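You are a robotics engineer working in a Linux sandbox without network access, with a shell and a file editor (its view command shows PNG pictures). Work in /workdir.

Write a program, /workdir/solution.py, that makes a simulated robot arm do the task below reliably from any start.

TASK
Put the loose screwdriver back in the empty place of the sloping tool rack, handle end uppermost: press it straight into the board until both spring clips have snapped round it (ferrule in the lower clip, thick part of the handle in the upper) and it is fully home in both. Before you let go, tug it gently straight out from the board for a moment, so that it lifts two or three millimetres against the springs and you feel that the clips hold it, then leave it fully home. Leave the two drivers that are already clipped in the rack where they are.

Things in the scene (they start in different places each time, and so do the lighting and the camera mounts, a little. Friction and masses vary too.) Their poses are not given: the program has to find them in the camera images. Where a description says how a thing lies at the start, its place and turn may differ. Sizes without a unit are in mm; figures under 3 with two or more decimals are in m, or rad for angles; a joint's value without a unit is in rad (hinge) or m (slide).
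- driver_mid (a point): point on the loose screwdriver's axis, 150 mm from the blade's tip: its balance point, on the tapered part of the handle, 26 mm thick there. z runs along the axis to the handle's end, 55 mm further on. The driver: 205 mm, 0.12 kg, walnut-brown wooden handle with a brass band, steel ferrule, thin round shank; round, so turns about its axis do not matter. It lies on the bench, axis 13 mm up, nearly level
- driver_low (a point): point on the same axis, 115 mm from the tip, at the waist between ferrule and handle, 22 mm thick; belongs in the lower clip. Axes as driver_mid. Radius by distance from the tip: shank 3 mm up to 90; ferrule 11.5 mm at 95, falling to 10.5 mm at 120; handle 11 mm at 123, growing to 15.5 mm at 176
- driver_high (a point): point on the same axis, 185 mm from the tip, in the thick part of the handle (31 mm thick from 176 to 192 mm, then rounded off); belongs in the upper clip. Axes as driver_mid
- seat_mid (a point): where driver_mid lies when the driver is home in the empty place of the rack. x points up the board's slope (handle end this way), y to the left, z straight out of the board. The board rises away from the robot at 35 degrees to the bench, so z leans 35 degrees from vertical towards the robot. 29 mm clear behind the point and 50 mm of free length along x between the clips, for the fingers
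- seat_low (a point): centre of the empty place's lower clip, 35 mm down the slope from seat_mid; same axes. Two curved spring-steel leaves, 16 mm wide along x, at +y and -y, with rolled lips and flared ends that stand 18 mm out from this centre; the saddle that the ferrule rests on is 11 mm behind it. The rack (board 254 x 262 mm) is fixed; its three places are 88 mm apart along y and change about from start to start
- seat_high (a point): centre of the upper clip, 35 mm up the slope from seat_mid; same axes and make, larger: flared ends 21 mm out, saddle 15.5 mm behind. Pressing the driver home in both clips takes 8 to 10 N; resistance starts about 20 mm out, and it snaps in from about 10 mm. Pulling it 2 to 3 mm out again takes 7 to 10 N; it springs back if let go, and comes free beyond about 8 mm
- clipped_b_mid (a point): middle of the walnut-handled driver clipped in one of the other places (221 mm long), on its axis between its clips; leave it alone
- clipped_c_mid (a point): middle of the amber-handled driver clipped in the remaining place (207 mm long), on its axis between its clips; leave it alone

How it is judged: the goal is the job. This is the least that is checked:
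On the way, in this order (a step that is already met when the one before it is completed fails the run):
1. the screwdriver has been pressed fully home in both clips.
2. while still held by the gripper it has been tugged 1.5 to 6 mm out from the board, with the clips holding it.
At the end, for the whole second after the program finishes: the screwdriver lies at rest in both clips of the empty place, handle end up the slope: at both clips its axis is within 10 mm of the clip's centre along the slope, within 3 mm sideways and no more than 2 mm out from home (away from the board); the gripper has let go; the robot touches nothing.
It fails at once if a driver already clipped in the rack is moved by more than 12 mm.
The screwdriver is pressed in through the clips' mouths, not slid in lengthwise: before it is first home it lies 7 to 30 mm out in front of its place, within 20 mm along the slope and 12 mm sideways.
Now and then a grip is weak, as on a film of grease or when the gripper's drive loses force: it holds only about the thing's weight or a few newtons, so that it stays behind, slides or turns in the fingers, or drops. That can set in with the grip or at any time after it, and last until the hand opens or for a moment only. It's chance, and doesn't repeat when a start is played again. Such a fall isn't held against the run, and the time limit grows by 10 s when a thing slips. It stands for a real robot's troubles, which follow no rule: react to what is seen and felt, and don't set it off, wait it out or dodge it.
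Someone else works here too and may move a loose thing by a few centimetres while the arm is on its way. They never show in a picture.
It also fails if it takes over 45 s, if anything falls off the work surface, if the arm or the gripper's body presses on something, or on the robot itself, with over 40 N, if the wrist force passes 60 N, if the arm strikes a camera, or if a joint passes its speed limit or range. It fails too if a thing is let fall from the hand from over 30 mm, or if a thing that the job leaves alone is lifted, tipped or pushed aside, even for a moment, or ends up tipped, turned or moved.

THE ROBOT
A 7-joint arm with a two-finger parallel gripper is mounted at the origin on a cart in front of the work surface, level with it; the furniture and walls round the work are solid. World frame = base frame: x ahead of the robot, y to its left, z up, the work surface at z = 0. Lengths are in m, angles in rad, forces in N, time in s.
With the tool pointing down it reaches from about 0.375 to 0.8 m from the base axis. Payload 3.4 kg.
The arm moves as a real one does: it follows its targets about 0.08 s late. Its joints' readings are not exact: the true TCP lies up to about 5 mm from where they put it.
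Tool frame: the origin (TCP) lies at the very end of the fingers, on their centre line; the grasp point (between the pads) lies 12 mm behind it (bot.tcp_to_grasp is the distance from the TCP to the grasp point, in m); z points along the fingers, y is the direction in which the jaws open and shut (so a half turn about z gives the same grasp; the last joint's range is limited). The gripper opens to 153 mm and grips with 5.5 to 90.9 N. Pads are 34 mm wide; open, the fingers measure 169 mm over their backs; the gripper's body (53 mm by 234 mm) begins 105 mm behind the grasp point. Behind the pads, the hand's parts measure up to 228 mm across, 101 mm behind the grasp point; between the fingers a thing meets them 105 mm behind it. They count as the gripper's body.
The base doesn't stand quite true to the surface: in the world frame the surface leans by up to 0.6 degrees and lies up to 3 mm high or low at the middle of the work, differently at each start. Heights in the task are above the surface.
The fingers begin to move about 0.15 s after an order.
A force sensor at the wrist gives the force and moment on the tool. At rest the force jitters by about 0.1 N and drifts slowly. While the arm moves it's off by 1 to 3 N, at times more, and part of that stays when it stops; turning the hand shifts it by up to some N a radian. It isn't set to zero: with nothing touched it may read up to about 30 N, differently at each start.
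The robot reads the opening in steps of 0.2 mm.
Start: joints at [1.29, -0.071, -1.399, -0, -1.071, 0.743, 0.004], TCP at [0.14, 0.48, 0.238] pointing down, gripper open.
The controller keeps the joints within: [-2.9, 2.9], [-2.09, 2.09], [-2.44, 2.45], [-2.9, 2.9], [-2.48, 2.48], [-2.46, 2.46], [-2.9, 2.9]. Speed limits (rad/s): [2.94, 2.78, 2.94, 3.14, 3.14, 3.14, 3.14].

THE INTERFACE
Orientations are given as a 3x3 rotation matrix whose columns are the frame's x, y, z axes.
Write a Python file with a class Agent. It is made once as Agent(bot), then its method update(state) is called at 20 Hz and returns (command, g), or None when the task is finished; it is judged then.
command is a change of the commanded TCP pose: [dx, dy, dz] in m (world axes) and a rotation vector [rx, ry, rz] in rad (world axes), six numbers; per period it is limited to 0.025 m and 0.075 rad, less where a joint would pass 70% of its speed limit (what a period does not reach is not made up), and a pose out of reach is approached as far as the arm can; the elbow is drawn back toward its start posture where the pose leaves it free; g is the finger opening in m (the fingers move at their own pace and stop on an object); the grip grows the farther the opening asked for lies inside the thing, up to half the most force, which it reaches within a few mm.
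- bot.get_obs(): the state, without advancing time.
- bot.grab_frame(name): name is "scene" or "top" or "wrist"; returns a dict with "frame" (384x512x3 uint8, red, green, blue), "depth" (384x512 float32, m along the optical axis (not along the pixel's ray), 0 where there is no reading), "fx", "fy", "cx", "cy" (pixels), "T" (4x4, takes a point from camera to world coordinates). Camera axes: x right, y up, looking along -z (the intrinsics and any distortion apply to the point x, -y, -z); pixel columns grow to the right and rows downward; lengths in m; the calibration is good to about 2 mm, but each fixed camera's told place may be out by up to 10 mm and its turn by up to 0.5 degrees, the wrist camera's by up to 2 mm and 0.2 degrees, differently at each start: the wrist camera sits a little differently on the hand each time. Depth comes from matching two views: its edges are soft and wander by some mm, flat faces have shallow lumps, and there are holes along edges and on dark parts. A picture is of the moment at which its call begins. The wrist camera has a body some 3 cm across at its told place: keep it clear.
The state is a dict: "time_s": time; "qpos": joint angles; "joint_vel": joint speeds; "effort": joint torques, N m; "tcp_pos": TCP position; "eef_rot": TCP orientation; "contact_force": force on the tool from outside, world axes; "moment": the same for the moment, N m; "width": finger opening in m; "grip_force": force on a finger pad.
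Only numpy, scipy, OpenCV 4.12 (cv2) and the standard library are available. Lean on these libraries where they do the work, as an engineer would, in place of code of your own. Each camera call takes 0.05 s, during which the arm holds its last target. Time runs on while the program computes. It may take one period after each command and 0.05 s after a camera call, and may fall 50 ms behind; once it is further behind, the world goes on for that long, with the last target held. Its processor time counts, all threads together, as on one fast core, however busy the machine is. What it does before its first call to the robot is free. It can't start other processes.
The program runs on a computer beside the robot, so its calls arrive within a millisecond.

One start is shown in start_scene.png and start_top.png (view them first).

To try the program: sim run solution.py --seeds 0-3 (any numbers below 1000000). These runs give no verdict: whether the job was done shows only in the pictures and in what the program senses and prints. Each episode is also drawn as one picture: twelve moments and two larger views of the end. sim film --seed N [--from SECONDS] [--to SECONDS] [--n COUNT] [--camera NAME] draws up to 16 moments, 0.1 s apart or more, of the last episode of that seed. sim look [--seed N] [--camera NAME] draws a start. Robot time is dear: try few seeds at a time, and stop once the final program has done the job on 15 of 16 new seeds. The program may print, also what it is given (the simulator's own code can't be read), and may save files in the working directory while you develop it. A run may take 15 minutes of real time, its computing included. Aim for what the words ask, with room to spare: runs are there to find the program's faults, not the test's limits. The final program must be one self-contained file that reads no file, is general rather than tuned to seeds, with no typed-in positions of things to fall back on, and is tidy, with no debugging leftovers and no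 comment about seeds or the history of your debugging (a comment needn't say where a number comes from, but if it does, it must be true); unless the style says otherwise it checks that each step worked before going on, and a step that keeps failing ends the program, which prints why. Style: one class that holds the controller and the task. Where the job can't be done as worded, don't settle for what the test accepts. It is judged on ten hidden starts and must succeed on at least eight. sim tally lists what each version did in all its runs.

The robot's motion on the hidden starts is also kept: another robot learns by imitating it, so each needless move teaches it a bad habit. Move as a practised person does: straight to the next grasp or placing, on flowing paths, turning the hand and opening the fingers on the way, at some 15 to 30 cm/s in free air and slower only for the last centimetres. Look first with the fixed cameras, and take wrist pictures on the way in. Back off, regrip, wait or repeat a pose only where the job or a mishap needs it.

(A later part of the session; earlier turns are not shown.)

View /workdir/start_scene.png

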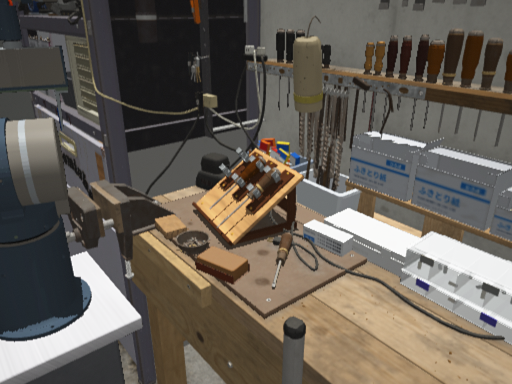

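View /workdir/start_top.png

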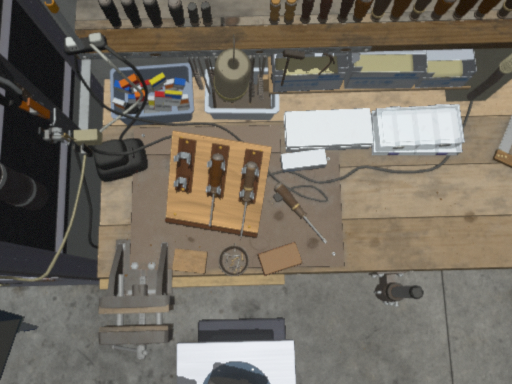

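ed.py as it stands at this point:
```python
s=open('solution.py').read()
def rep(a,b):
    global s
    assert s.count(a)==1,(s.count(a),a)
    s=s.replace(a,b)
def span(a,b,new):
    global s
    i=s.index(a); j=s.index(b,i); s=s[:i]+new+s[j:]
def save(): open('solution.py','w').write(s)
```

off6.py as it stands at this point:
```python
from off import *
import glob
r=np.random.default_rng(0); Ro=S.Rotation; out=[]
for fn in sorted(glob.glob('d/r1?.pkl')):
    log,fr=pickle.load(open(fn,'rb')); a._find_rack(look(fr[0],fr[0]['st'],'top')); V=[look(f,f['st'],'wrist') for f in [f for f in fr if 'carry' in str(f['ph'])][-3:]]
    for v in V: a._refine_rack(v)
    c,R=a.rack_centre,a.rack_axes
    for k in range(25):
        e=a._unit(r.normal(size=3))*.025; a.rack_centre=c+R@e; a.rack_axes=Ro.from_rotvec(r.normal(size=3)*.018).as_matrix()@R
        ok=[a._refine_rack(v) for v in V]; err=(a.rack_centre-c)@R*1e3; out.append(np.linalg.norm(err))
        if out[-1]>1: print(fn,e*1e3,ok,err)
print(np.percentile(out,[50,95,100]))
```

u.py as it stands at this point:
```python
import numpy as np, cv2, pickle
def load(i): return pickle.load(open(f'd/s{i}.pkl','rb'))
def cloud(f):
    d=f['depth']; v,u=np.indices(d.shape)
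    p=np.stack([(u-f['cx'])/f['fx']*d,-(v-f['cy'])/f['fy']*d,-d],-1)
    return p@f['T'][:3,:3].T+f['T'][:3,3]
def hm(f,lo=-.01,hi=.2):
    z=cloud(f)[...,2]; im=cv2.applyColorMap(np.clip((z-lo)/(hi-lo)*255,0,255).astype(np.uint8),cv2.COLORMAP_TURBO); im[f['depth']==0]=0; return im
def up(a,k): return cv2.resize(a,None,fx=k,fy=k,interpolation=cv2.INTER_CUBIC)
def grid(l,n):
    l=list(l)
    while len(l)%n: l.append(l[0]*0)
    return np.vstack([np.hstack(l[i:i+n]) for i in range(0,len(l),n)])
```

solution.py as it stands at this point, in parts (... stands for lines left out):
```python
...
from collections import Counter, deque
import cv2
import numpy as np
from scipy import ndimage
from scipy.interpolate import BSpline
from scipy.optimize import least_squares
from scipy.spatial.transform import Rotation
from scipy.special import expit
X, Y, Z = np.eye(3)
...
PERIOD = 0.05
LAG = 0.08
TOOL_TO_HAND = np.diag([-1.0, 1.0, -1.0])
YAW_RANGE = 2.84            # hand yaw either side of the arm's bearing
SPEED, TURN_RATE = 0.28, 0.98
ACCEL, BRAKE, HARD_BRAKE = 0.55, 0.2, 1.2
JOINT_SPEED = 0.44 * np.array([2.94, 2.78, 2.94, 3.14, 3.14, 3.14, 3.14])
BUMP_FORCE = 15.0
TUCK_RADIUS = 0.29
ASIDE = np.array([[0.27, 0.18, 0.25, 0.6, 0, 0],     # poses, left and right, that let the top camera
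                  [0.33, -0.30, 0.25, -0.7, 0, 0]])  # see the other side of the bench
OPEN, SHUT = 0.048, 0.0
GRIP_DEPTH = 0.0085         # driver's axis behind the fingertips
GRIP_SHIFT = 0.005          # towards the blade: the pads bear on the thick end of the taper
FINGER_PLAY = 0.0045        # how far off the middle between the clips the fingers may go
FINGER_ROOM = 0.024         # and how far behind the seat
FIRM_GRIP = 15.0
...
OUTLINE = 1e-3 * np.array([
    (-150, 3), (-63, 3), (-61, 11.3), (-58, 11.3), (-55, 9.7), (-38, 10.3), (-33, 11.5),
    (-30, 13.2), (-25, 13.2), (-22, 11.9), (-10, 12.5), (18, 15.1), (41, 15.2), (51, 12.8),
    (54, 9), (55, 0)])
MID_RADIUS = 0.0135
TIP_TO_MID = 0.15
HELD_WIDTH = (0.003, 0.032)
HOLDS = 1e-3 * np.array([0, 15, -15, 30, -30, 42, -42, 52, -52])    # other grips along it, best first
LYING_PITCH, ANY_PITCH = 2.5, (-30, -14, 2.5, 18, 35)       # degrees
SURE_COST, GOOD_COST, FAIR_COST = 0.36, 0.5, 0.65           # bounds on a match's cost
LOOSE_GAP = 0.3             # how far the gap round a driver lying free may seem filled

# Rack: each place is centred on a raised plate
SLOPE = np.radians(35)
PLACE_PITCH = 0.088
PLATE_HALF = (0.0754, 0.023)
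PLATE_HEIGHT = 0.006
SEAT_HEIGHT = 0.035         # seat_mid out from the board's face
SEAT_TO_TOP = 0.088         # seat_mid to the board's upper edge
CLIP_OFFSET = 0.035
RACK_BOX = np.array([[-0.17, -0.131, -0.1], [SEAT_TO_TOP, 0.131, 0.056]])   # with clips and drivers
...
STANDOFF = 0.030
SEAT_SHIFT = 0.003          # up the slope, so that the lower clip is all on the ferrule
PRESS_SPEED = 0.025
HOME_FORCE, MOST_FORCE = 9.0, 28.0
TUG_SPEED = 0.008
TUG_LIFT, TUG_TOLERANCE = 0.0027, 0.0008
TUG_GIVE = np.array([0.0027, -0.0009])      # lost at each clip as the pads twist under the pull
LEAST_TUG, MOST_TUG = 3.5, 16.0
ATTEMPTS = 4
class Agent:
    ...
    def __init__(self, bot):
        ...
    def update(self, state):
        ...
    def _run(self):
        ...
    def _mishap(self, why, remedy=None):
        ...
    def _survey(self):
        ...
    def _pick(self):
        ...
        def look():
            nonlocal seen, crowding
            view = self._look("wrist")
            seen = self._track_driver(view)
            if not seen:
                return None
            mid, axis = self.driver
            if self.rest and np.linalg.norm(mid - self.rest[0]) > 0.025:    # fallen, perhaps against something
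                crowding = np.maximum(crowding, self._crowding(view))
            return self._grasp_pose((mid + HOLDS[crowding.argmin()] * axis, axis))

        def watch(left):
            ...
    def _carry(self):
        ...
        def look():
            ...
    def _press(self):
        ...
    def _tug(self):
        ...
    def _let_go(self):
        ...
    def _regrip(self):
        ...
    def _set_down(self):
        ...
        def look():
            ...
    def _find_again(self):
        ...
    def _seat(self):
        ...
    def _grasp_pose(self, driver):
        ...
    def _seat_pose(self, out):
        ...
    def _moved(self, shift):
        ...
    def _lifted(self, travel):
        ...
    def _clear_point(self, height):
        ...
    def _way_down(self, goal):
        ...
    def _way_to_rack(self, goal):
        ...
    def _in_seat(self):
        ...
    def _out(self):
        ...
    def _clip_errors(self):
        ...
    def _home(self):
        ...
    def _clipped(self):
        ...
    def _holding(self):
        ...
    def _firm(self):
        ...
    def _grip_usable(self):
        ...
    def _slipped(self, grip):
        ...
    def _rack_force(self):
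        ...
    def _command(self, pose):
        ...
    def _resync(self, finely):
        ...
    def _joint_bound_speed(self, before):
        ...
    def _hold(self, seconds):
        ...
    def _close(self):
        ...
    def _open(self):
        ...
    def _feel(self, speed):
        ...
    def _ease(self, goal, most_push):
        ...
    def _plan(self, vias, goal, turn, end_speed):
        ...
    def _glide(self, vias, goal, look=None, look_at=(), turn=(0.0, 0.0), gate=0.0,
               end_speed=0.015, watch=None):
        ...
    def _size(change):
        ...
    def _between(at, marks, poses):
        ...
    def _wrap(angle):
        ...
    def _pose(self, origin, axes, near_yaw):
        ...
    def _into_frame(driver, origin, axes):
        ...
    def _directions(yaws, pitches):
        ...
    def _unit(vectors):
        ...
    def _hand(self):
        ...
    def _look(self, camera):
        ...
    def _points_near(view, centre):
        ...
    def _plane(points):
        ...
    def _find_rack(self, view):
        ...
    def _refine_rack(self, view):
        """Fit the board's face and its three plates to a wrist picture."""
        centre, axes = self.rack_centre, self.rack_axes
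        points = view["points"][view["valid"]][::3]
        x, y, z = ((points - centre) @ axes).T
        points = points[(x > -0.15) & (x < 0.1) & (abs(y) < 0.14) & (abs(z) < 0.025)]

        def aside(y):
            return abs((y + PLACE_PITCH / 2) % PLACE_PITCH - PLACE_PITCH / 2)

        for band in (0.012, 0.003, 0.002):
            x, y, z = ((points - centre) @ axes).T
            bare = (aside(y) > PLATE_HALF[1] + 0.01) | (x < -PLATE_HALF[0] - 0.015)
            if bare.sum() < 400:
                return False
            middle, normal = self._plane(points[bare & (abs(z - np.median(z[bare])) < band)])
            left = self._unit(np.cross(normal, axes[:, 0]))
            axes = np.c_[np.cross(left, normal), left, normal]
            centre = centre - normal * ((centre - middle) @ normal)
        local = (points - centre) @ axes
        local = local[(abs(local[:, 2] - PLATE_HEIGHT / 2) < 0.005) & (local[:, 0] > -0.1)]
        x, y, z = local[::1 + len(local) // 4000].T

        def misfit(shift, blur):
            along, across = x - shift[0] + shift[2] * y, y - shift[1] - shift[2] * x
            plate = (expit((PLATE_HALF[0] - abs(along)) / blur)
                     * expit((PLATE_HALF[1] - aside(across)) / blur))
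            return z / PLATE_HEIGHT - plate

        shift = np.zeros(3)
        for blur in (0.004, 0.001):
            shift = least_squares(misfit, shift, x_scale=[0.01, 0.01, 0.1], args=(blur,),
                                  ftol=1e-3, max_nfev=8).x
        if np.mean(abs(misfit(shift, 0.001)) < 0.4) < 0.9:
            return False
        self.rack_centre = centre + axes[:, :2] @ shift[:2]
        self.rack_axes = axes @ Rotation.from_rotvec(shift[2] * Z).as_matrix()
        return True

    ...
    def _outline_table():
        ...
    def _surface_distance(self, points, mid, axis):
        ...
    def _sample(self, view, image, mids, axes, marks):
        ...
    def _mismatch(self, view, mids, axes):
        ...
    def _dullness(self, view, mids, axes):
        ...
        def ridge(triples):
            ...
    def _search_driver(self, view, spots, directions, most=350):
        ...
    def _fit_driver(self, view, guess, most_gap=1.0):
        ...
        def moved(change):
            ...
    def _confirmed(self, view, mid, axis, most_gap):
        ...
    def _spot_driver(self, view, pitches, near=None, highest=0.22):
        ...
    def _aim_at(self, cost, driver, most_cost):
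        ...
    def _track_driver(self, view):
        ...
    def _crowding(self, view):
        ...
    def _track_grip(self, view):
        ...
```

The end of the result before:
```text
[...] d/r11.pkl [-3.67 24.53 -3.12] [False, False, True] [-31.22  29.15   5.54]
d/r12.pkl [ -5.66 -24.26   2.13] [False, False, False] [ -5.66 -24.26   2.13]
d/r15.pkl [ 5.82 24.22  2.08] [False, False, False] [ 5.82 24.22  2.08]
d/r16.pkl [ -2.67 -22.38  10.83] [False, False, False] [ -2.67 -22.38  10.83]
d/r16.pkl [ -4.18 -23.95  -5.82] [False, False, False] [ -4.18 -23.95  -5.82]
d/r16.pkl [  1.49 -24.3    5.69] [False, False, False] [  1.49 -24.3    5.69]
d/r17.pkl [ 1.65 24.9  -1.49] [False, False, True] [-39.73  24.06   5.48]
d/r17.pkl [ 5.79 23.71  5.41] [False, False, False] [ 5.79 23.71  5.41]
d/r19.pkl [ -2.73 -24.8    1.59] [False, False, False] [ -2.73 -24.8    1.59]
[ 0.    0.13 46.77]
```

```bash
cd /workdir; cat > e19.py <<'E'
from ed import *
rep("""(abs(y) < 0.14) & (abs(z) < 0.025)]
""","""(abs(y) < 0.15) & (abs(z) < 0.025)]
        row = (abs(x) < PLATE_HALF[0]) & (abs(y) < 0.15) & (abs(z) < 0.025)
        if row.sum() < 400:
            return False
        # The plates make a wave across the board, whose phase gives a first sideways correction.
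        wave = np.clip(z[row], *np.percentile(z[row], [15, 85]))
        phase = np.angle((wave - wave.mean()) @ np.exp(2j * np.pi * y[row] / PLACE_PITCH))
        centre = centre + axes[:, 1] * PLACE_PITCH * phase / (2 * np.pi)
""")
rep("0.36, 0.5, 0.65 ","0.36, 0.5, 0.6  ")
save()
E
python3 e19.py; OMP_NUM_THREADS=1 python3 off6.py; for s in 103 31 37 41 44; do sim run solution.py --seeds $s | grep -v 'printed\|^1 run'; done
```

```text
d/r17.pkl [ -7.71  -2.09 -23.69] [True, True, True] [  0.03 -88.03  -0.03]
[ 0.    0.02 88.03]
seed 103: ran (14.71 s, 0.06 s of it while the program computed)
  peaks (forces smoothed over 0.04 s; joint_speed as a share of its limit): {'wrist_N': 14.42, 'joint_speed': 0.39}; upsets: ['driver was moved 18 mm at 3.1 s']
    tugged 2.0 and 2.9 mm out; the clips held with 10.6 N
    let go; home in both clips to 2.2 mm along, 0.2 mm sideways and 0.4 mm out
seed 103 drawn, picture: /workdir/pics/film_83_103.png
seed 31: ran (18.04 s, 0.09 s of it while the program computed)
  peaks (forces smoothed over 0.04 s; joint_speed as a share of its limit): {'wrist_N': 17.77, 'joint_speed': 0.56}; upsets: ['driver was moved 18 mm at 4.9 s']
    tugged 3.1 and 2.4 mm out; the clips held with 6.5 N
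    let go; home in both clips to 1.8 mm along, 0.1 mm sideways and 0.2 mm out
seed 31 drawn, picture: /workdir/pics/film_84_31.png
seed 37: ran (13.13 s, 0.08 s of it while the program computed)
  peaks (forces smoothed over 0.04 s; joint_speed as a share of its limit): {'wrist_N': 15.76, 'joint_speed': 0.39}
    tugged 2.3 and 3.1 mm out; the clips held with 7.7 N
    let go; home in both clips to 2.0 mm along, 0.3 mm sideways and 0.5 mm out
seed 37 drawn, picture: /workdir/pics/film_85_37.png
seed 41: ran (17.27 s, 0.07 s of it while the program computed)
  peaks (forces smoothed over 0.04 s; joint_speed as a share of its limit): {'wrist_N': 17.32, 'joint_speed': 0.59}; upsets: ['driver was moved 15 mm at 4.4 s']
    tugged 3.3 and 2.2 mm out; the clips held with 10.3 N
    let go; home in both clips to 2.4 mm along, 0.8 mm sideways and 0.7 mm out
seed 41 drawn, picture: /workdir/pics/film_86_41.png
seed 44: ran (13.12 s, 0.07 s of it while the program computed)
  peaks (forces smoothed over 0.04 s; joint_speed as a share of its limit): {'wrist_N': 16.43, 'joint_speed': 0.43}
    tugged 2.2 and 2.4 mm out; the clips held with 8.2 N
    let go; home in both clips to 1.8 mm along, 0.3 mm sideways and 0.4 mm out
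seed 44 drawn, picture: /workdir/pics/film_87_44.png
```

```bash
cd /workdir; cat > e20.py <<'E'
from ed import *
span("        points = points[(x > -0.15) & (x < 0.1)","        if row.sum() < 400",'''        board = (x > -0.15) & (x < 0.1) & (abs(y) < 0.15) & (abs(z) < 0.04)
        if board.any():
            board &= abs(z - np.median(z[board])) < 0.018
        points, row = points[board], board & (abs(x) < PLATE_HALF[0])
''')
rep("            if self.rest and np.linalg.norm(mid - self.rest[0]) > 0.025:    # fallen, perhaps against something\n","            if self.rest and np.linalg.norm(mid - self.rest[0]) > 0.025:    # fallen among other things?\n")
save()
E
python3 e20.py; OMP_NUM_THREADS=1 python3 off6.py; sim run solution.py --seeds 200-207 | grep -v 'printed'
```

```bash
cd /workdir; sed -n 322,675p solution.py; awk 'length>112' solution.py
```

```text
[0.   0.03 0.17]
seed 200: ran (17.63 s, 0.08 s of it while the program computed)
  peaks (forces smoothed over 0.04 s; joint_speed as a share of its limit): {'wrist_N': 12.31, 'joint_speed': 0.6}
    5.1 s: the screwdriver slipped or caught on the way
    tugged 3.0 and 2.8 mm out; the clips held with 7.3 N
    let go; home in both clips to 6.2 mm along, 0.1 mm sideways and 0.2 mm out
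seed 201: ran (16.15 s, 0.05 s of it while the program computed)
  peaks (forces smoothed over 0.04 s; joint_speed as a share of its limit): {'wrist_N': 17.43, 'joint_speed': 0.34}
    tugged 2.2 and 2.6 mm out; the clips held with 8.5 N
    let go; home in both clips to 1.8 mm along, 0.1 mm sideways and 0.4 mm out
seed 202: ran (13.51 s, 0.11 s of it while the program computed)
  peaks (forces smoothed over 0.04 s; joint_speed as a share of its limit): {'wrist_N': 15.15, 'joint_speed': 0.57}
    tugged 2.8 and 2.7 mm out; the clips held with 10.6 N
    let go; home in both clips to 1.1 mm along, 0.0 mm sideways and 0.4 mm out
seed 203: ran (13.54 s, 0.09 s of it while the program computed)
  peaks (forces smoothed over 0.04 s; joint_speed as a share of its limit): {'wrist_N': 14.37, 'joint_speed': 0.38}; upsets: ['driver was moved 23 mm at 3.4 s']
    tugged 2.9 and 2.7 mm out; the clips held with 7.4 N
    let go; home in both clips to 2.4 mm along, 0.3 mm sideways and 0.6 mm out
seed 204: ran (14.2 s)
  peaks (forces smoothed over 0.04 s; joint_speed as a share of its limit): {'wrist_N': 10.81, 'joint_speed': 0.59}
    tugged 2.7 and 2.4 mm out; the clips held with 6.7 N
    let go; home in both clips to 1.4 mm along, 0.3 mm sideways and 0.3 mm out
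seed 205: ran (15.08 s, 0.08 s of it while the program computed)
  peaks (forces smoothed over 0.04 s; joint_speed as a share of its limit): {'wrist_N': 16.16, 'joint_speed': 0.56}; upsets: ['driver was moved 21 mm at 3.2 s']
    tugged 2.4 and 2.7 mm out; the clips held with 9.7 N
    let go; home in both clips to 1.4 mm along, 0.4 mm sideways and 0.5 mm out
seed 206: ran (14.34 s, 0.09 s of it while the program computed)
  peaks (forces smoothed over 0.04 s; joint_speed as a share of its limit): {'wrist_N': 11.68, 'joint_speed': 0.56}; upsets: ['driver was moved 22 mm at 3.3 s']
    tugged 3.3 and 2.2 mm out; the clips held with 8.9 N
    let go; home in both clips to 1.7 mm along, 0.2 mm sideways and 0.3 mm out
seed 207: ran (14.12 s, 0.07 s of it while the program computed)
  peaks (forces smoothed over 0.04 s; joint_speed as a share of its limit): {'wrist_N': 15.86, 'joint_speed': 0.35}; upsets: ['driver was moved 16 mm at 2.7 s']
    tugged 2.8 and 2.1 mm out; the clips held with 6.1 N
    let go; home in both clips to 1.7 mm along, 0.1 mm sideways and 0.4 mm out
seed 200 drawn, picture: /workdir/pics/film_95_200.png
seed 201 drawn, picture: /workdir/pics/film_95_201.png
seed 202 drawn, picture: /workdir/pics/film_95_202.png
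seed 203 drawn, picture: /workdir/pics/film_95_203.png
seed 204 drawn, picture: /workdir/pics/film_95_204.png
seed 205 drawn, picture: /workdir/pics/film_95_205.png
seed 206 drawn, picture: /workdir/pics/film_95_206.png
seed 207 drawn, picture: /workdir/pics/film_95_207.png
8 run
```

```text
    def _seat(self):
        return self.rack_centre + self.rack_axes @ [0, self.place, SEAT_HEIGHT]

    def _grasp_pose(self, driver):
        """Hand over the driver's middle, leaning round its axis if the rack is in the way.

        Where the last joint falls some degrees short of the driver's turn, the jaws make them up.
        """
        mid, axis = driver[0] - GRIP_SHIFT * driver[1], driver[1]
        bearing = np.arctan2(mid[1], mid[0])
        side = bearing - 0.05 * self.state["qpos"][6]       # keep to the way the hand is already turning
        yaw = side + self._wrap(np.arctan2(axis[1], axis[0]) - side)
        yaw, pitch = np.clip(yaw, bearing - YAW_RANGE, bearing + YAW_RANGE), -np.arcsin(axis[2])
        nearby = self.obstacles[np.linalg.norm(self.obstacles - mid, axis=1) < 0.26][::2]
        options = []
        for roll in np.radians([0, 4, -4, 8, -8, 12, -12]):
            axes = Rotation.from_euler("ZYX", [yaw, pitch, roll]).as_matrix()
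            tip = mid - axes[:, 2] * min(GRIP_DEPTH, 0.0105 - (OPEN / 2 + 0.006) * abs(np.tan(roll)))
            x, y, z = ((nearby - tip) @ axes).T
            room = np.max([abs(x) - 0.027, abs(y) - 0.117, 0.112 - z], axis=0).min(initial=0.02)
            options.append((room, np.r_[tip, yaw, pitch, roll]))
            if room >= 0.02:
                break
        return max(options, key=lambda option: option[0])[1]

    def _seat_pose(self, out):
        """Hand pose that holds the driver, as it is gripped, `out` in front of its seat."""
        mid, axis = self.grip
        axes = self.rack_axes @ Rotation.align_vectors(X, axis)[0].as_matrix()
        excess = mid @ axis - np.clip(mid @ axis - SEAT_SHIFT, -FINGER_PLAY, FINGER_PLAY)
        tip = self._seat() + out * self.rack_axes[:, 2] - axes @ (mid - excess * axis)
        return self._pose(tip, axes, near_yaw=0.0)

    def _moved(self, shift):
        return self.target + np.r_[shift, 0, 0, 0]

    def _lifted(self, travel):
        """The commanded pose, moved out from the board by `travel` at the lower and the upper clip."""
        tip = Rotation.from_rotvec((travel[0] - travel[1]) / (2 * CLIP_OFFSET) * self.rack_axes[:, 1])
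        origin = self._seat() + tip.apply(self.target[:3] - self._seat()) + travel.mean() * self.rack_axes[:, 2]
        axes = (tip * Rotation.from_euler("ZYX", self.target[3:])).as_matrix()
        return self._pose(origin, axes, near_yaw=self.target[3])

    def _clear_point(self, height):
        """Where the hand gets to by drawing back along its fingers to at least this height."""
        back = self._hand()[1][:, 2]
        at_rack = np.linalg.norm(self.target[:3] - self._seat()) < 0.08
        return self.target[:3] + back * max((height - self.target[2]) / back[2], 0.1 * at_rack)

    def _way_down(self, goal):
        """Corners of a path that comes down on `goal` from above; the farther, the higher."""
        start = self.target[:3]
        way = np.linalg.norm((goal[:3] - start)[:2]) + 0.05 * abs(goal[3] - self.target[3])
        if way < 0.01:
            return [np.r_[goal[:2], (start[2] + goal[2]) / 2]]
        above = np.r_[goal[:2], max(start[2], goal[2] + 0.05, min(goal[2] + 0.06 + way, 0.23))]
        bearing = np.arctan2(start[1], start[0])
        if abs(bearing) < 1.0:
            return [self._clear_point(above[2]), above]
        # From beside the cart, draw the hand in as it swings, so that the wrist clears the furniture.
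        bearing += 0.15 * (np.arctan2(goal[1], goal[0]) - bearing)
        return [[TUCK_RADIUS * np.cos(bearing), TUCK_RADIUS * np.sin(bearing), start[2]], above]

    def _way_to_rack(self, goal):
        """Corners and turning stretch of the lowest path on which the blade clears the rack."""
        start, out = self.target[:3], self.rack_axes[:, 2]
        front = goal[:3] + 0.09 * out
        rise = max(0.15 - start[2], (front - start) @ out / out[2], 0.0)
        shank = self.grip[0] - np.outer([0.5, 0.75, 1.0], TIP_TO_MID * self.grip[1])
        options = []
        for higher, sooner in ((0.0, 0.0), (0.02, 0.1), (0.05, 0.15), (0.09, 0.2), (0.13, 0.1)):
            way = [start + (rise + higher) * Z, front], (0.04 + higher, 0.05 + sooner)
            run, poses, _ = self._plan(way[0], goal, way[1], 0.0)
            poses = poses[(run > min(0.07, run[-1] / 2)) & (run < 0.92 * run[-1])]
            turns = Rotation.from_euler("ZYX", poses[:, 3:])
            swept = np.vstack([poses[:, :3] + turns.apply(point) for point in shank])
            local = (swept - self.rack_centre) @ self.rack_axes
            room = np.maximum(RACK_BOX[0] - local, local - RACK_BOX[1]).max(axis=1).min()
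            options.append((room, way))
            if room > 0.012:
                break
        return max(options, key=lambda option: option[0])[1]

    def _in_seat(self):
        """The gripped driver in the seat's frame."""
        origin, axes = self._hand()
        mid, axis = self.grip
        return self._into_frame((origin + axes @ mid, axes @ axis), self._seat(), self.rack_axes)

    def _out(self):
        return self._in_seat()[0][2]

    def _clip_errors(self):
        """Offsets of driver_low and driver_high from their clips' centres, one to a row."""
        mid, axis = self._in_seat()
        return mid + np.outer([-CLIP_OFFSET, CLIP_OFFSET], axis - X)

    def _home(self):
        return self.grip is not None and np.all(abs(self._clip_errors()) < [0.0095, 0.003, 0.0017])

    def _clipped(self):
        """Whether at least one clip has snapped round the driver."""
        return self.grip is not None and np.all(abs(self._clip_errors()) < [0.0095, 0.006, 0.008], axis=1).any()

    def _holding(self):
        felt_or_seen = self.state["grip_force"] > 1.0 or not self.hand_empty
        return felt_or_seen and HELD_WIDTH[0] < self.state["width"] < HELD_WIDTH[1]

    def _firm(self):
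        return self._holding() and self.state["grip_force"] > FIRM_GRIP

    def _grip_usable(self):
        """Whether the fingers, holding the driver as they do, fit between and behind the clips."""
        if self.grip is None:
            return False
        mid, axis = self.grip
        return (axis[0] > np.cos(np.radians(15)) and -FINGER_PLAY < mid[0] < FINGER_PLAY + 0.007
                and 0.001 < mid[2] < 0.022)

    def _slipped(self, grip):
        """Whether the driver has moved in the fingers by more than the pads give."""
        return (self.grip is None or grip[0][2] - self.grip[0][2] > 0.002
                or self.grip[1] @ grip[1] < np.cos(np.radians(7)))

    def _rack_force(self):
        return (self.state["contact_force"] - self.force_zero) @ self.rack_axes

    # ------------------------------------------------------------------ motion

    def _command(self, pose):
        now = self.bot.get_obs()["time_s"]
        self.sent.append((now, self.target))
        turn = Rotation.from_euler("ZYX", pose[3:]) * Rotation.from_euler("ZYX", self.target[3:]).inv()
        step = np.r_[pose[:3] - self.target[:3], turn.as_rotvec()]
        share = 1 / max(1.0, np.linalg.norm(step[:3]) / 0.0245, np.linalg.norm(step[3:]) / 0.074)
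        self.target = self.target + share * (pose - self.target)
        self.sent.append((now + 0.99 * PERIOD, self.target))
        return share * step, self.opening

    def _resync(self, finely):
        """Take back from the target whatever the controller dropped of earlier steps."""
        times, poses = map(np.array, zip(*self.sent))
        early, expected, late = (self._between(self.state["time_s"] - LAG + dt, times, poses)
                                 for dt in (-0.07, 0.0, 0.07))
        error = self._pose(*self._hand(), near_yaw=self.target[3]) - expected
        slack = 0.0005 if finely else 0.005 + 0.3 * self._size(late - early)
        if self._size(error) > slack:
            error *= 0.25 * (1 - slack / self._size(error))
            self.target = self.target + error
            self.sent = deque(zip(times, poses + error), self.sent.maxlen)

    def _joint_bound_speed(self, before):
        """Hand speed at which, moving as it has since `before`, the fastest joint is at its share."""
        moved = np.linalg.norm(self.state["tcp_pos"] - before["tcp_pos"])
        seconds = np.max(abs(self.state["qpos"] - before["qpos"]) / JOINT_SPEED)
        return moved / seconds if moved > 0.002 else SPEED

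    def _hold(self, seconds):
        for _ in range(round(seconds / PERIOD)):
            yield self._command(self.target)

    def _close(self):
        self.opening = SHUT
        yield from self._hold(0.25)
        for _ in range(20):
            width = self.state["width"]
            yield self._command(self.target)
            if abs(self.state["width"] - width) < 0.0003:
                break

    def _open(self):
        self.opening = OPEN
        for _ in range(20):
            yield self._command(self.target)
            if self.state["width"] > OPEN - 0.008:
                break

    def _feel(self, speed):
        """One step out from the board, giving way to sideways force so that the clips centre it."""
        side = self._rack_force()[1]
        give = np.clip(0.0008 * (side - np.clip(side, -2.0, 2.0)), -0.006, 0.006)
        return self._command(self.target + PERIOD * np.r_[self.rack_axes @ [0, give, speed], 0, 0, 0])

    def _ease(self, goal, most_push):
        """Creep to a pose close by while in the clips, stopping short if they resist too much."""
        steps = int(self._size(goal - self.target) / (TUG_SPEED * PERIOD)) + 1
        for pose in np.linspace(self.target, goal, steps + 1)[1:]:
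            if not -MOST_TUG < self._rack_force()[2] < most_push:
                break
            yield self._command(pose)

    def _plan(self, vias, goal, turn, end_speed):
        """Poses along a spline that rounds the vias, with their distances and speed limits."""
        corners = np.array([self.target[:3], *vias, goal[:3]])
        degree = min(2, len(corners) - 1)
        knots = np.r_[[0] * degree, np.linspace(0, 1, len(corners) - degree + 1), [1] * degree]
        path = BSpline(knots, corners, degree)(np.linspace(0, 1, 200))
        run = np.r_[0, np.cumsum(np.linalg.norm(np.diff(path, axis=0), axis=1) + 1e-7)]
        after, before = np.minimum(turn, 0.4 * run[-1])
        phase = np.clip((run - after) / (run[-1] - before - after), 0, 1)
        turned = np.cumsum(np.minimum(np.minimum(phase, 1 - phase), 0.2))
        angles = self.target[3:] + np.outer(turned / turned[-1], goal[3:] - self.target[3:])
        twist = np.linalg.norm(np.gradient(angles, run, axis=0), axis=1)
        bend = np.linalg.norm(np.gradient(np.gradient(path, run, axis=0), run, axis=0), axis=1)
        limit = np.clip(np.sqrt(2 * ACCEL / (bend + 1e-6)), 0.02, SPEED)
        limit = np.minimum(limit, TURN_RATE / (twist + 1e-6))
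        limit[-1] = min(limit[-1], end_speed)
        braked = np.minimum.accumulate((limit ** 2 + 2 * BRAKE * run)[::-1])[::-1] - 2 * BRAKE * run
        return run, np.c_[path, angles], np.sqrt(braked)

    def _glide(self, vias, goal, look=None, look_at=(), turn=(0.0, 0.0), gate=0.0,
               end_speed=0.015, watch=None):
        """Move to `goal` in one flowing motion; False on a bump or if `watch(distance left)` fails.

        `look()` is called at each distance of `look_at` before the end (negative: after the start)
        and may give a better goal, which is blended in before the last `gate` of the way.
        The hand turns between the distances turn[0] after the start and turn[1] before the end.
        """
        run, poses, limits = self._plan(vias, goal, turn, end_speed)
        due = sorted(-at if at < 0 else run[-1] - at for at in look_at)
        done, speed, late, joint_bound, going = 0.0, 0.0, 0.0, SPEED, True
        wanted, shift, shift_rate = np.zeros((3, 6))
        while done < run[-1] or self._size(wanted - shift) > 0.0005:
            # A picture holds the arm for a period; the steps before and after make up half each.
            looking = going and bool(due) and done + speed * PERIOD >= due[0]
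            dt = PERIOD + max(late, looking * PERIOD / 2)
            late = looking * PERIOD / 2
            error = self._size(wanted - shift)
            shift_rate += 0.6 * ((wanted - shift) * min(6.0, 0.1 / (error + 1e-9)) - shift_rate)
            shift += shift_rate * dt
            limit = min(np.interp(done + speed * dt / 2, run, limits), joint_bound) * going
            if error > 0.004:
                limit = min(limit, max(run[-1] - gate - done, 0) / (0.15 + error / 0.1))
            speed = np.clip(limit, speed - HARD_BRAKE * dt, speed + ACCEL * dt)
            done = min(done + speed * dt, run[-1])
            pose, before = shift + self._between(done, run, poses), self.state
            yield self._command(pose)
            self._resync(finely=done > max(run[-1] - 0.03, 0.03))
            joint_bound = self._joint_bound_speed(before)
            heading = self._unit(pose[:3] - before["tcp_pos"])
            if (self.force_zero - self.state["contact_force"]) @ heading > BUMP_FORCE:
                yield self._command(np.r_[before["tcp_pos"], self.target[3:]])
                return False
            if looking:
                due = [at for at in due[1:] if at > done + 0.02]
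                better = look()
                wanted = wanted if better is None else better - goal
                if not due and self._size(wanted - shift) > 0.006 and done < run[-1] - gate:
                    due = [run[-1] - 0.8 * gate]        # a large late change deserves another look
            going = going and (watch is None or bool(watch(run[-1] - done)))
            if not going and speed < HARD_BRAKE * PERIOD:
                break
        return going

    # ------------------------------------------------------------------ geometry

    @staticmethod
    def _size(change):
        """Length of a pose change, counting a turn by what it moves 0.1 m away."""
        return np.linalg.norm(change * [1, 1, 1, 0.1, 0.1, 0.1])

    @staticmethod
    def _between(at, marks, poses):
        return np.array([np.interp(at, marks, column) for column in poses.T])

    @staticmethod
    def _wrap(angle):
        return (angle + np.pi) % (2 * np.pi) - np.pi

    def _pose(self, origin, axes, near_yaw):
        yaw, pitch, roll = Rotation.from_matrix(axes).as_euler("ZYX")
        return np.r_[origin, near_yaw + self._wrap(yaw - near_yaw), pitch, roll]

    @staticmethod
    def _into_frame(driver, origin, axes):
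        return (driver[0] - origin) @ axes, driver[1] @ axes

    @staticmethod
    def _directions(yaws, pitches):
        yaw, pitch = (grid.ravel() for grid in np.meshgrid(np.radians(yaws), np.radians(pitches)))
        return np.c_[np.cos(yaw) * np.cos(pitch), np.sin(yaw) * np.cos(pitch), np.sin(pitch)]

    @staticmethod
    def _unit(vectors):
        return vectors / np.linalg.norm(vectors, axis=-1, keepdims=True)

    def _hand(self):
        return self.state["tcp_pos"], self.state["eef_rot"] @ TOOL_TO_HAND

    # ------------------------------------------------------------------ perception

    def _look(self, camera):
        """Take a picture and add its world points; a wrist picture leaves out the hand itself."""
        self.state = self.bot.get_obs()
        view = dict(self.bot.grab_frame(camera))
        depth = view["depth"]
        rows, cols = np.indices(depth.shape, dtype=np.float32)
        rays = np.dstack([(cols - view["cx"]) / view["fx"], (view["cy"] - rows) / view["fy"],
                          -np.ones_like(depth)])
        view["points"] = cv2.transform(rays * depth[..., None], view["T"][:3])
        view["valid"] = depth > 0
        if camera == "wrist":
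            origin, axes = self._hand()
            x, y, z = cv2.split(cv2.transform(view["points"], np.c_[axes.T, -origin @ axes]))
            fingers = (abs(x) < 0.021) & (abs(y) > self.state["width"] / 2 - 0.003) & (z > -0.003)
            view["valid"] &= ~(fingers & (abs(y) < self.state["width"] / 2 + 0.035)) & (z < 0.09)
            view["depth"] = depth * view["valid"]
        return view

    @staticmethod
    def _points_near(view, centre):
        return view["points"][view["valid"] & (cv2.inRange(view["points"], centre - 0.08, centre + 0.08) > 0)]

    @staticmethod
    def _plane(points):
        centre = points.mean(axis=0, dtype=float)
        normal = np.linalg.eigh(np.cov(points.T))[1][:, 0]
        return centre, normal * np.sign(normal[2])

    def _find_rack(self, view):
        """Find the board as the largest face of the right slope, then its empty place."""
        points = view["points"]
        low = view["valid"] & (points[..., 2] < 0.25) & (np.hypot(points[..., 0], points[..., 1]) < 0.9)
        work = low & (points[..., 2] > 0.03) & (points[..., 0] > 0.3)
        cloud = points[work]
        votes = []
        for yaw in np.radians(np.arange(-44, 45, 2)):
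            normal = Rotation.from_euler("ZY", [yaw, -SLOPE]).apply(Z)
            count, edges = np.histogram(cloud @ normal, 400, (-0.8, 0.4))
            count = np.convolve(count, np.ones(3), "same")
            votes.append((count.max(), normal * (edges[count.argmax()] + 0.0015), normal))
        _, centre, normal = max(votes, key=lambda vote: vote[0])
        flat = np.zeros_like(work)
        for _ in range(3):
            flat[work] = abs((cloud - centre) @ normal) < 0.005
            patches = cv2.medianBlur(flat.astype(np.uint8), 3)
            labels, count = ndimage.label(cv2.morphologyEx(patches, cv2.MORPH_CLOSE, np.ones((11, 11))))
            if count == 0:
                return False
            board = points[flat & (labels == 1 + np.bincount(labels.ravel())[1:].argmax())]
            centre, normal = self._plane(board)
        left = self._unit(np.cross(normal, Z))
        axes = np.c_[np.cross(left, normal), left, normal]
        least, most = np.percentile((board - centre) @ axes, [0.5, 99.5], axis=0)
        if not 0.22 < most[1] - least[1] < 0.30:
            return False
        self.rack_centre = centre + axes @ [most[0] - SEAT_TO_TOP, (least[1] + most[1]) / 2, 0]
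        self.rack_axes = axes
        self.obstacles = points[low & (points[..., 2] > 0.08) & (points[..., 0] > 0.2)]
        x, y, z = ((cloud - self.rack_centre) @ axes).T
        places = PLACE_PITCH * np.arange(-1, 2)
        heights = [np.median(z[(abs(x) < 0.018) & (abs(y - place) < 0.01)]) for place in places]
        self.place = places[np.argmin(heights)]
        return min(heights) < SEAT_HEIGHT - 0.01
```

```bash
cd /workdir; sim run solution.py --seeds 208-215 | grep -v 'printed\|drawn'; python3 -c "
from u import *
import glob,os
o=[]
for s in range(200,216):
    im=cv2.imread(max(glob.glob(f'pics/film_*_{s}.png'),key=os.path.getmtime))[675:]; im=np.hstack([im[60:360,90:510],im[90:390,730:1060]]); im=cv2.resize(im,None,fx=.85,fy=.85); cv2.putText(im,str(s),(5,22),0,.8,(0,255,255),2); o.append(im)
cv2.imwrite('a.png',grid(o,3))"; sim tally | tail -8
```

View /workdir/a.png

View /workdir/pics/film_95_200.png

```text
seed 208: ran (13.5 s, 0.1 s of it while the program computed)
  peaks (forces smoothed over 0.04 s; joint_speed as a share of its limit): {'wrist_N': 16.01, 'joint_speed': 0.47}
    tugged 2.0 and 3.0 mm out; the clips held with 8.4 N
    let go; home in both clips to 2.5 mm along, 0.1 mm sideways and 0.5 mm out
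seed 209: ran (14.3 s, 0.1 s of it while the program computed)
  peaks (forces smoothed over 0.04 s; joint_speed as a share of its limit): {'wrist_N': 12.84, 'joint_speed': 0.33}
    tugged 3.0 and 2.5 mm out; the clips held with 8.5 N
    let go; home in both clips to 1.5 mm along, 0.2 mm sideways and 0.3 mm out
seed 210: ran (14.34 s, 0.09 s of it while the program computed)
  peaks (forces smoothed over 0.04 s; joint_speed as a share of its limit): {'wrist_N': 16.61, 'joint_speed': 0.54}; upsets: ['driver was moved 23 mm at 3.4 s']
    tugged 3.3 and 2.3 mm out; the clips held with 5.2 N
    let go; home in both clips to 1.7 mm along, 0.1 mm sideways and 0.4 mm out
seed 211: ran (17.84 s, 0.09 s of it while the program computed)
  peaks (forces smoothed over 0.04 s; joint_speed as a share of its limit): {'wrist_N': 11.56, 'joint_speed': 0.4}; upsets: ['driver was moved 22 mm at 5.0 s']
    tugged 3.3 and 2.7 mm out; the clips held with 7.3 N
    let go; home in both clips to 2.0 mm along, 0.2 mm sideways and 0.4 mm out
seed 212: ran (13.6 s, 0.1 s of it while the program computed)
  peaks (forces smoothed over 0.04 s; joint_speed as a share of its limit): {'wrist_N': 15.72, 'joint_speed': 0.58}
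    tugged 2.6 and 2.8 mm out; the clips held with 7.9 N
    let go; home in both clips to 1.7 mm along, 0.6 mm sideways and 0.6 mm out
seed 213: ran (14.43 s, 0.08 s of it while the program computed)
  peaks (forces smoothed over 0.04 s; joint_speed as a share of its limit): {'wrist_N': 18.27, 'joint_speed': 0.54}
    tugged 3.3 and 2.2 mm out; the clips held with 9.6 N
    let go; home in both clips to 1.9 mm along, 0.4 mm sideways and 0.6 mm out
seed 214: ran (14.6 s, 0.05 s of it while the program computed)
  peaks (forces smoothed over 0.04 s; joint_speed as a share of its limit): {'wrist_N': 16.62, 'joint_speed': 0.6}; upsets: ['driver was moved 24 mm at 3.3 s']
    tugged 3.3 and 2.2 mm out; the clips held with 8.2 N
    let go; home in both clips to 3.8 mm along, 0.3 mm sideways and 0.2 mm out
seed 215: ran (13.54 s, 0.09 s of it while the program computed)
  peaks (forces smoothed over 0.04 s; joint_speed as a share of its limit): {'wrist_N': 14.17, 'joint_speed': 0.38}; upsets: ['driver was moved 25 mm at 3.2 s']
    tugged 3.4 and 2.1 mm out; the clips held with 5.7 N
    let go; home in both clips to 2.0 mm along, 0.3 mm sideways and 0.6 mm out
8 run
version 19, dev.py: 1 runs, on seeds 24; peak wrist force 16 N, highest fall 24 mm, largest shift of a thing to be left alone 0 mm
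version 20, dev.py: 1 runs, on seeds 25; peak wrist force 63 N, highest fall 603 mm, largest shift of a thing to be left alone 843 mm
version 21, dev.py: 2 runs, on seeds 25-26; peak wrist force 52 N, highest fall 2777 mm, largest shift of a thing to be left alone 878 mm
version 22, dev.py: 1 runs, on seeds 23; peak wrist force 30 N, highest fall 157 mm, largest shift of a thing to be left alone 0 mm
version 23, solution.py: 8 runs, on seeds 100-107; peak wrist force 17 N, highest fall 0 mm, largest shift of a thing to be left alone 0 mm
version 24, cap.py: 21 runs, on seeds 30-49,103; peak wrist force 0 N, highest fall 0 mm, largest shift of a thing to be left alone 0 mm
version 25, solution.py: 5 runs, on seeds 31,37,41,44,103; peak wrist force 18 N, highest fall 0 mm, largest shift of a thing to be left alone 0 mm
version 26, solution.py as it stands: 16 runs, on seeds 200-215; peak wrist force 18 N, highest fall 2 mm, largest shift of a thing to be left alone 0 mm
```

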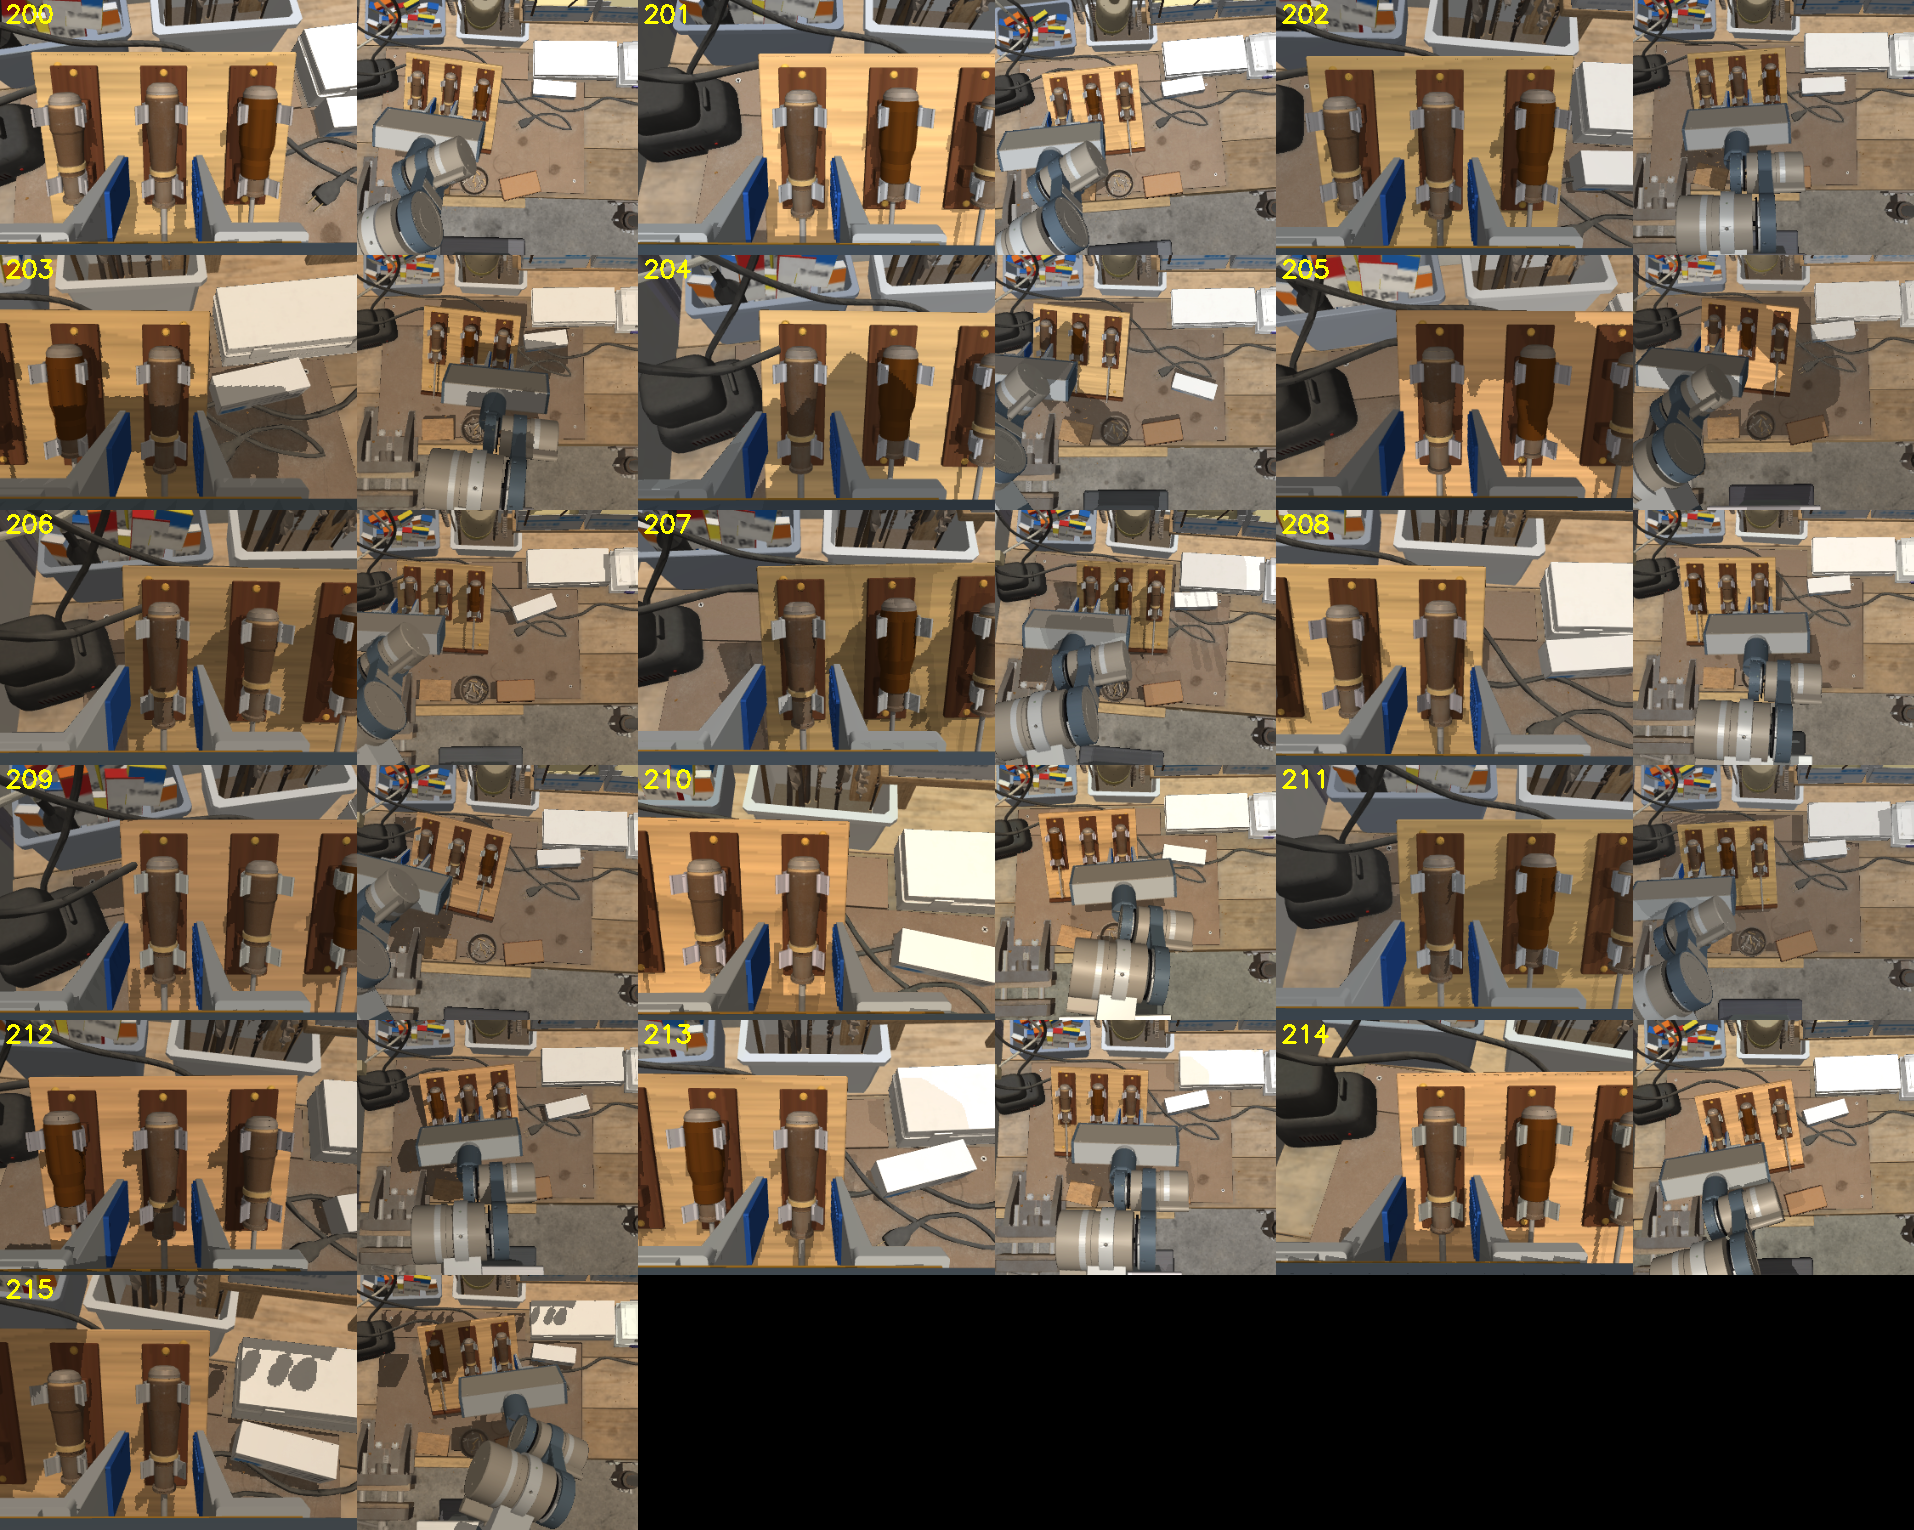

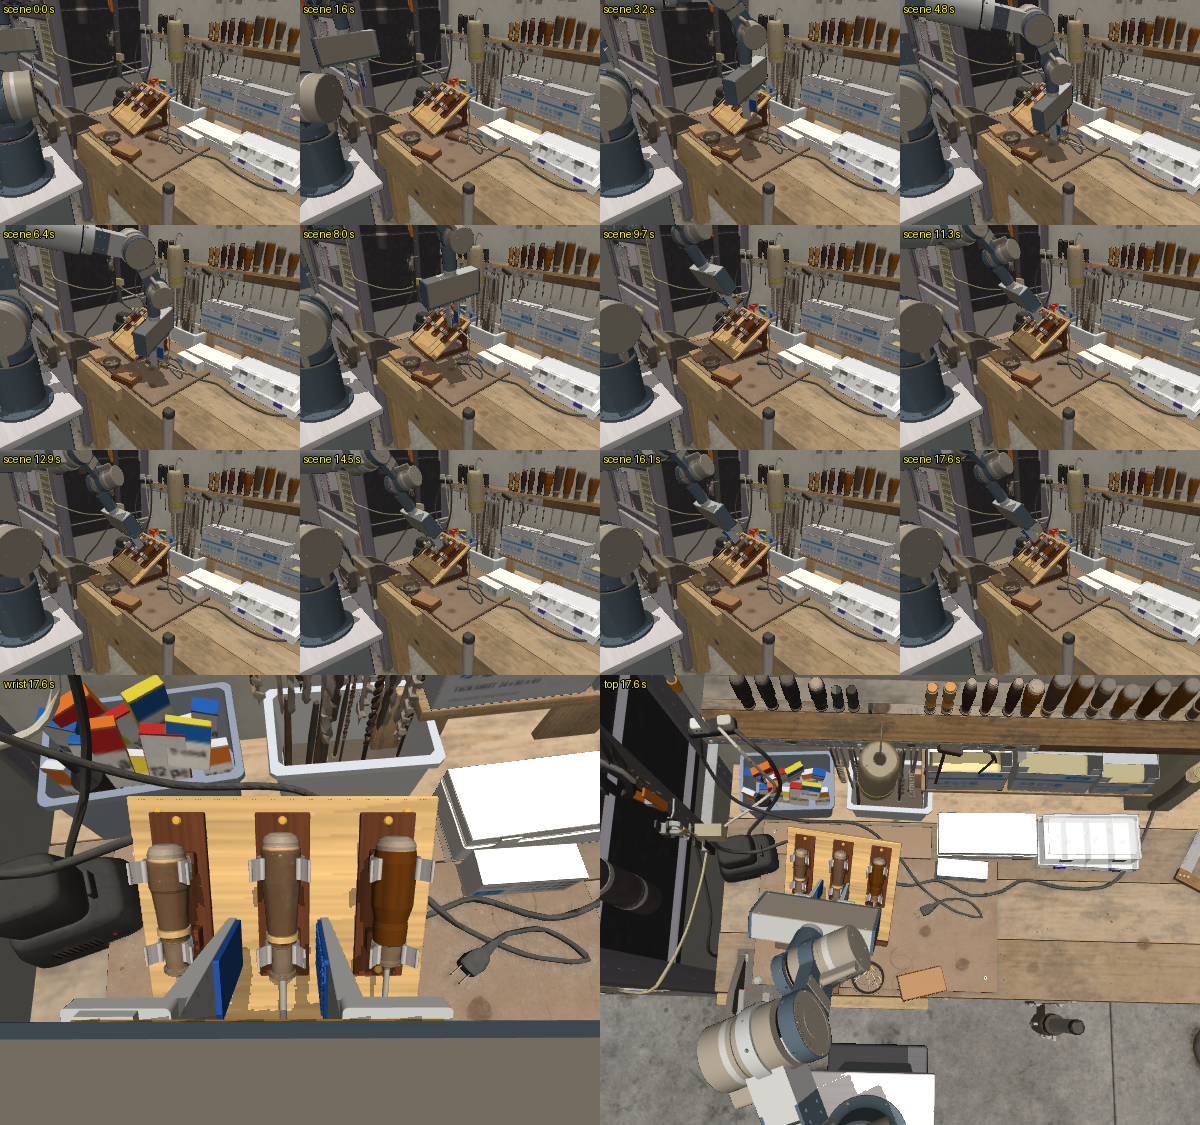

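```bash
cd /workdir; mkdir -p dev; for f in *.py *.txt *.sh *.log a.png b.png d; do [ "$f" != solution.py ] && mv "$f" dev/; done; rm -rf __pycache__; ls; grep -n -i 'seed\|dbg\|pickle\| open(' solution.py; sim tally
```

```text
dev
pics
solution.py
start_scene.png
start_top.png
versions 1-14: 44 runs
version 15, dev.py: 1 runs, on seeds 18; peak wrist force 28 N, highest fall 0 mm, largest shift of a thing to be left alone 0 mm
version 16, dev.py: 1 runs, on seeds 21; peak wrist force 16 N, highest fall 0 mm, largest shift of a thing to be left alone 0 mm
version 17, dev.py: 1 runs, on seeds 22; peak wrist force 17 N, highest fall 4 mm, largest shift of a thing to be left alone 0 mm
version 18, dev.py: 1 runs, on seeds 23; peak wrist force 54 N, highest fall 175 mm, largest shift of a thing to be left alone 9 mm
version 19, dev.py: 1 runs, on seeds 24; peak wrist force 16 N, highest fall 24 mm, largest shift of a thing to be left alone 0 mm
version 20, dev.py: 1 runs, on seeds 25; peak wrist force 63 N, highest fall 603 mm, largest shift of a thing to be left alone 843 mm
version 21, dev.py: 2 runs, on seeds 25-26; peak wrist force 52 N, highest fall 2777 mm, largest shift of a thing to be left alone 878 mm
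version 22, dev.py: 1 runs, on seeds 23; peak wrist force 30 N, highest fall 157 mm, largest shift of a thing to be left alone 0 mm
version 23, solution.py: 8 runs, on seeds 100-107; peak wrist force 17 N, highest fall 0 mm, largest shift of a thing to be left alone 0 mm
version 24, cap.py: 21 runs, on seeds 30-49,103; peak wrist force 0 N, highest fall 0 mm, largest shift of a thing to be left alone 0 mm
version 25, solution.py: 5 runs, on seeds 31,37,41,44,103; peak wrist force 18 N, highest fall 0 mm, largest shift of a thing to be left alone 0 mm
version 26, solution.py as it stands: 16 runs, on seeds 200-215; peak wrist force 18 N, highest fall 2 mm, largest shift of a thing to be left alone 0 mm
```

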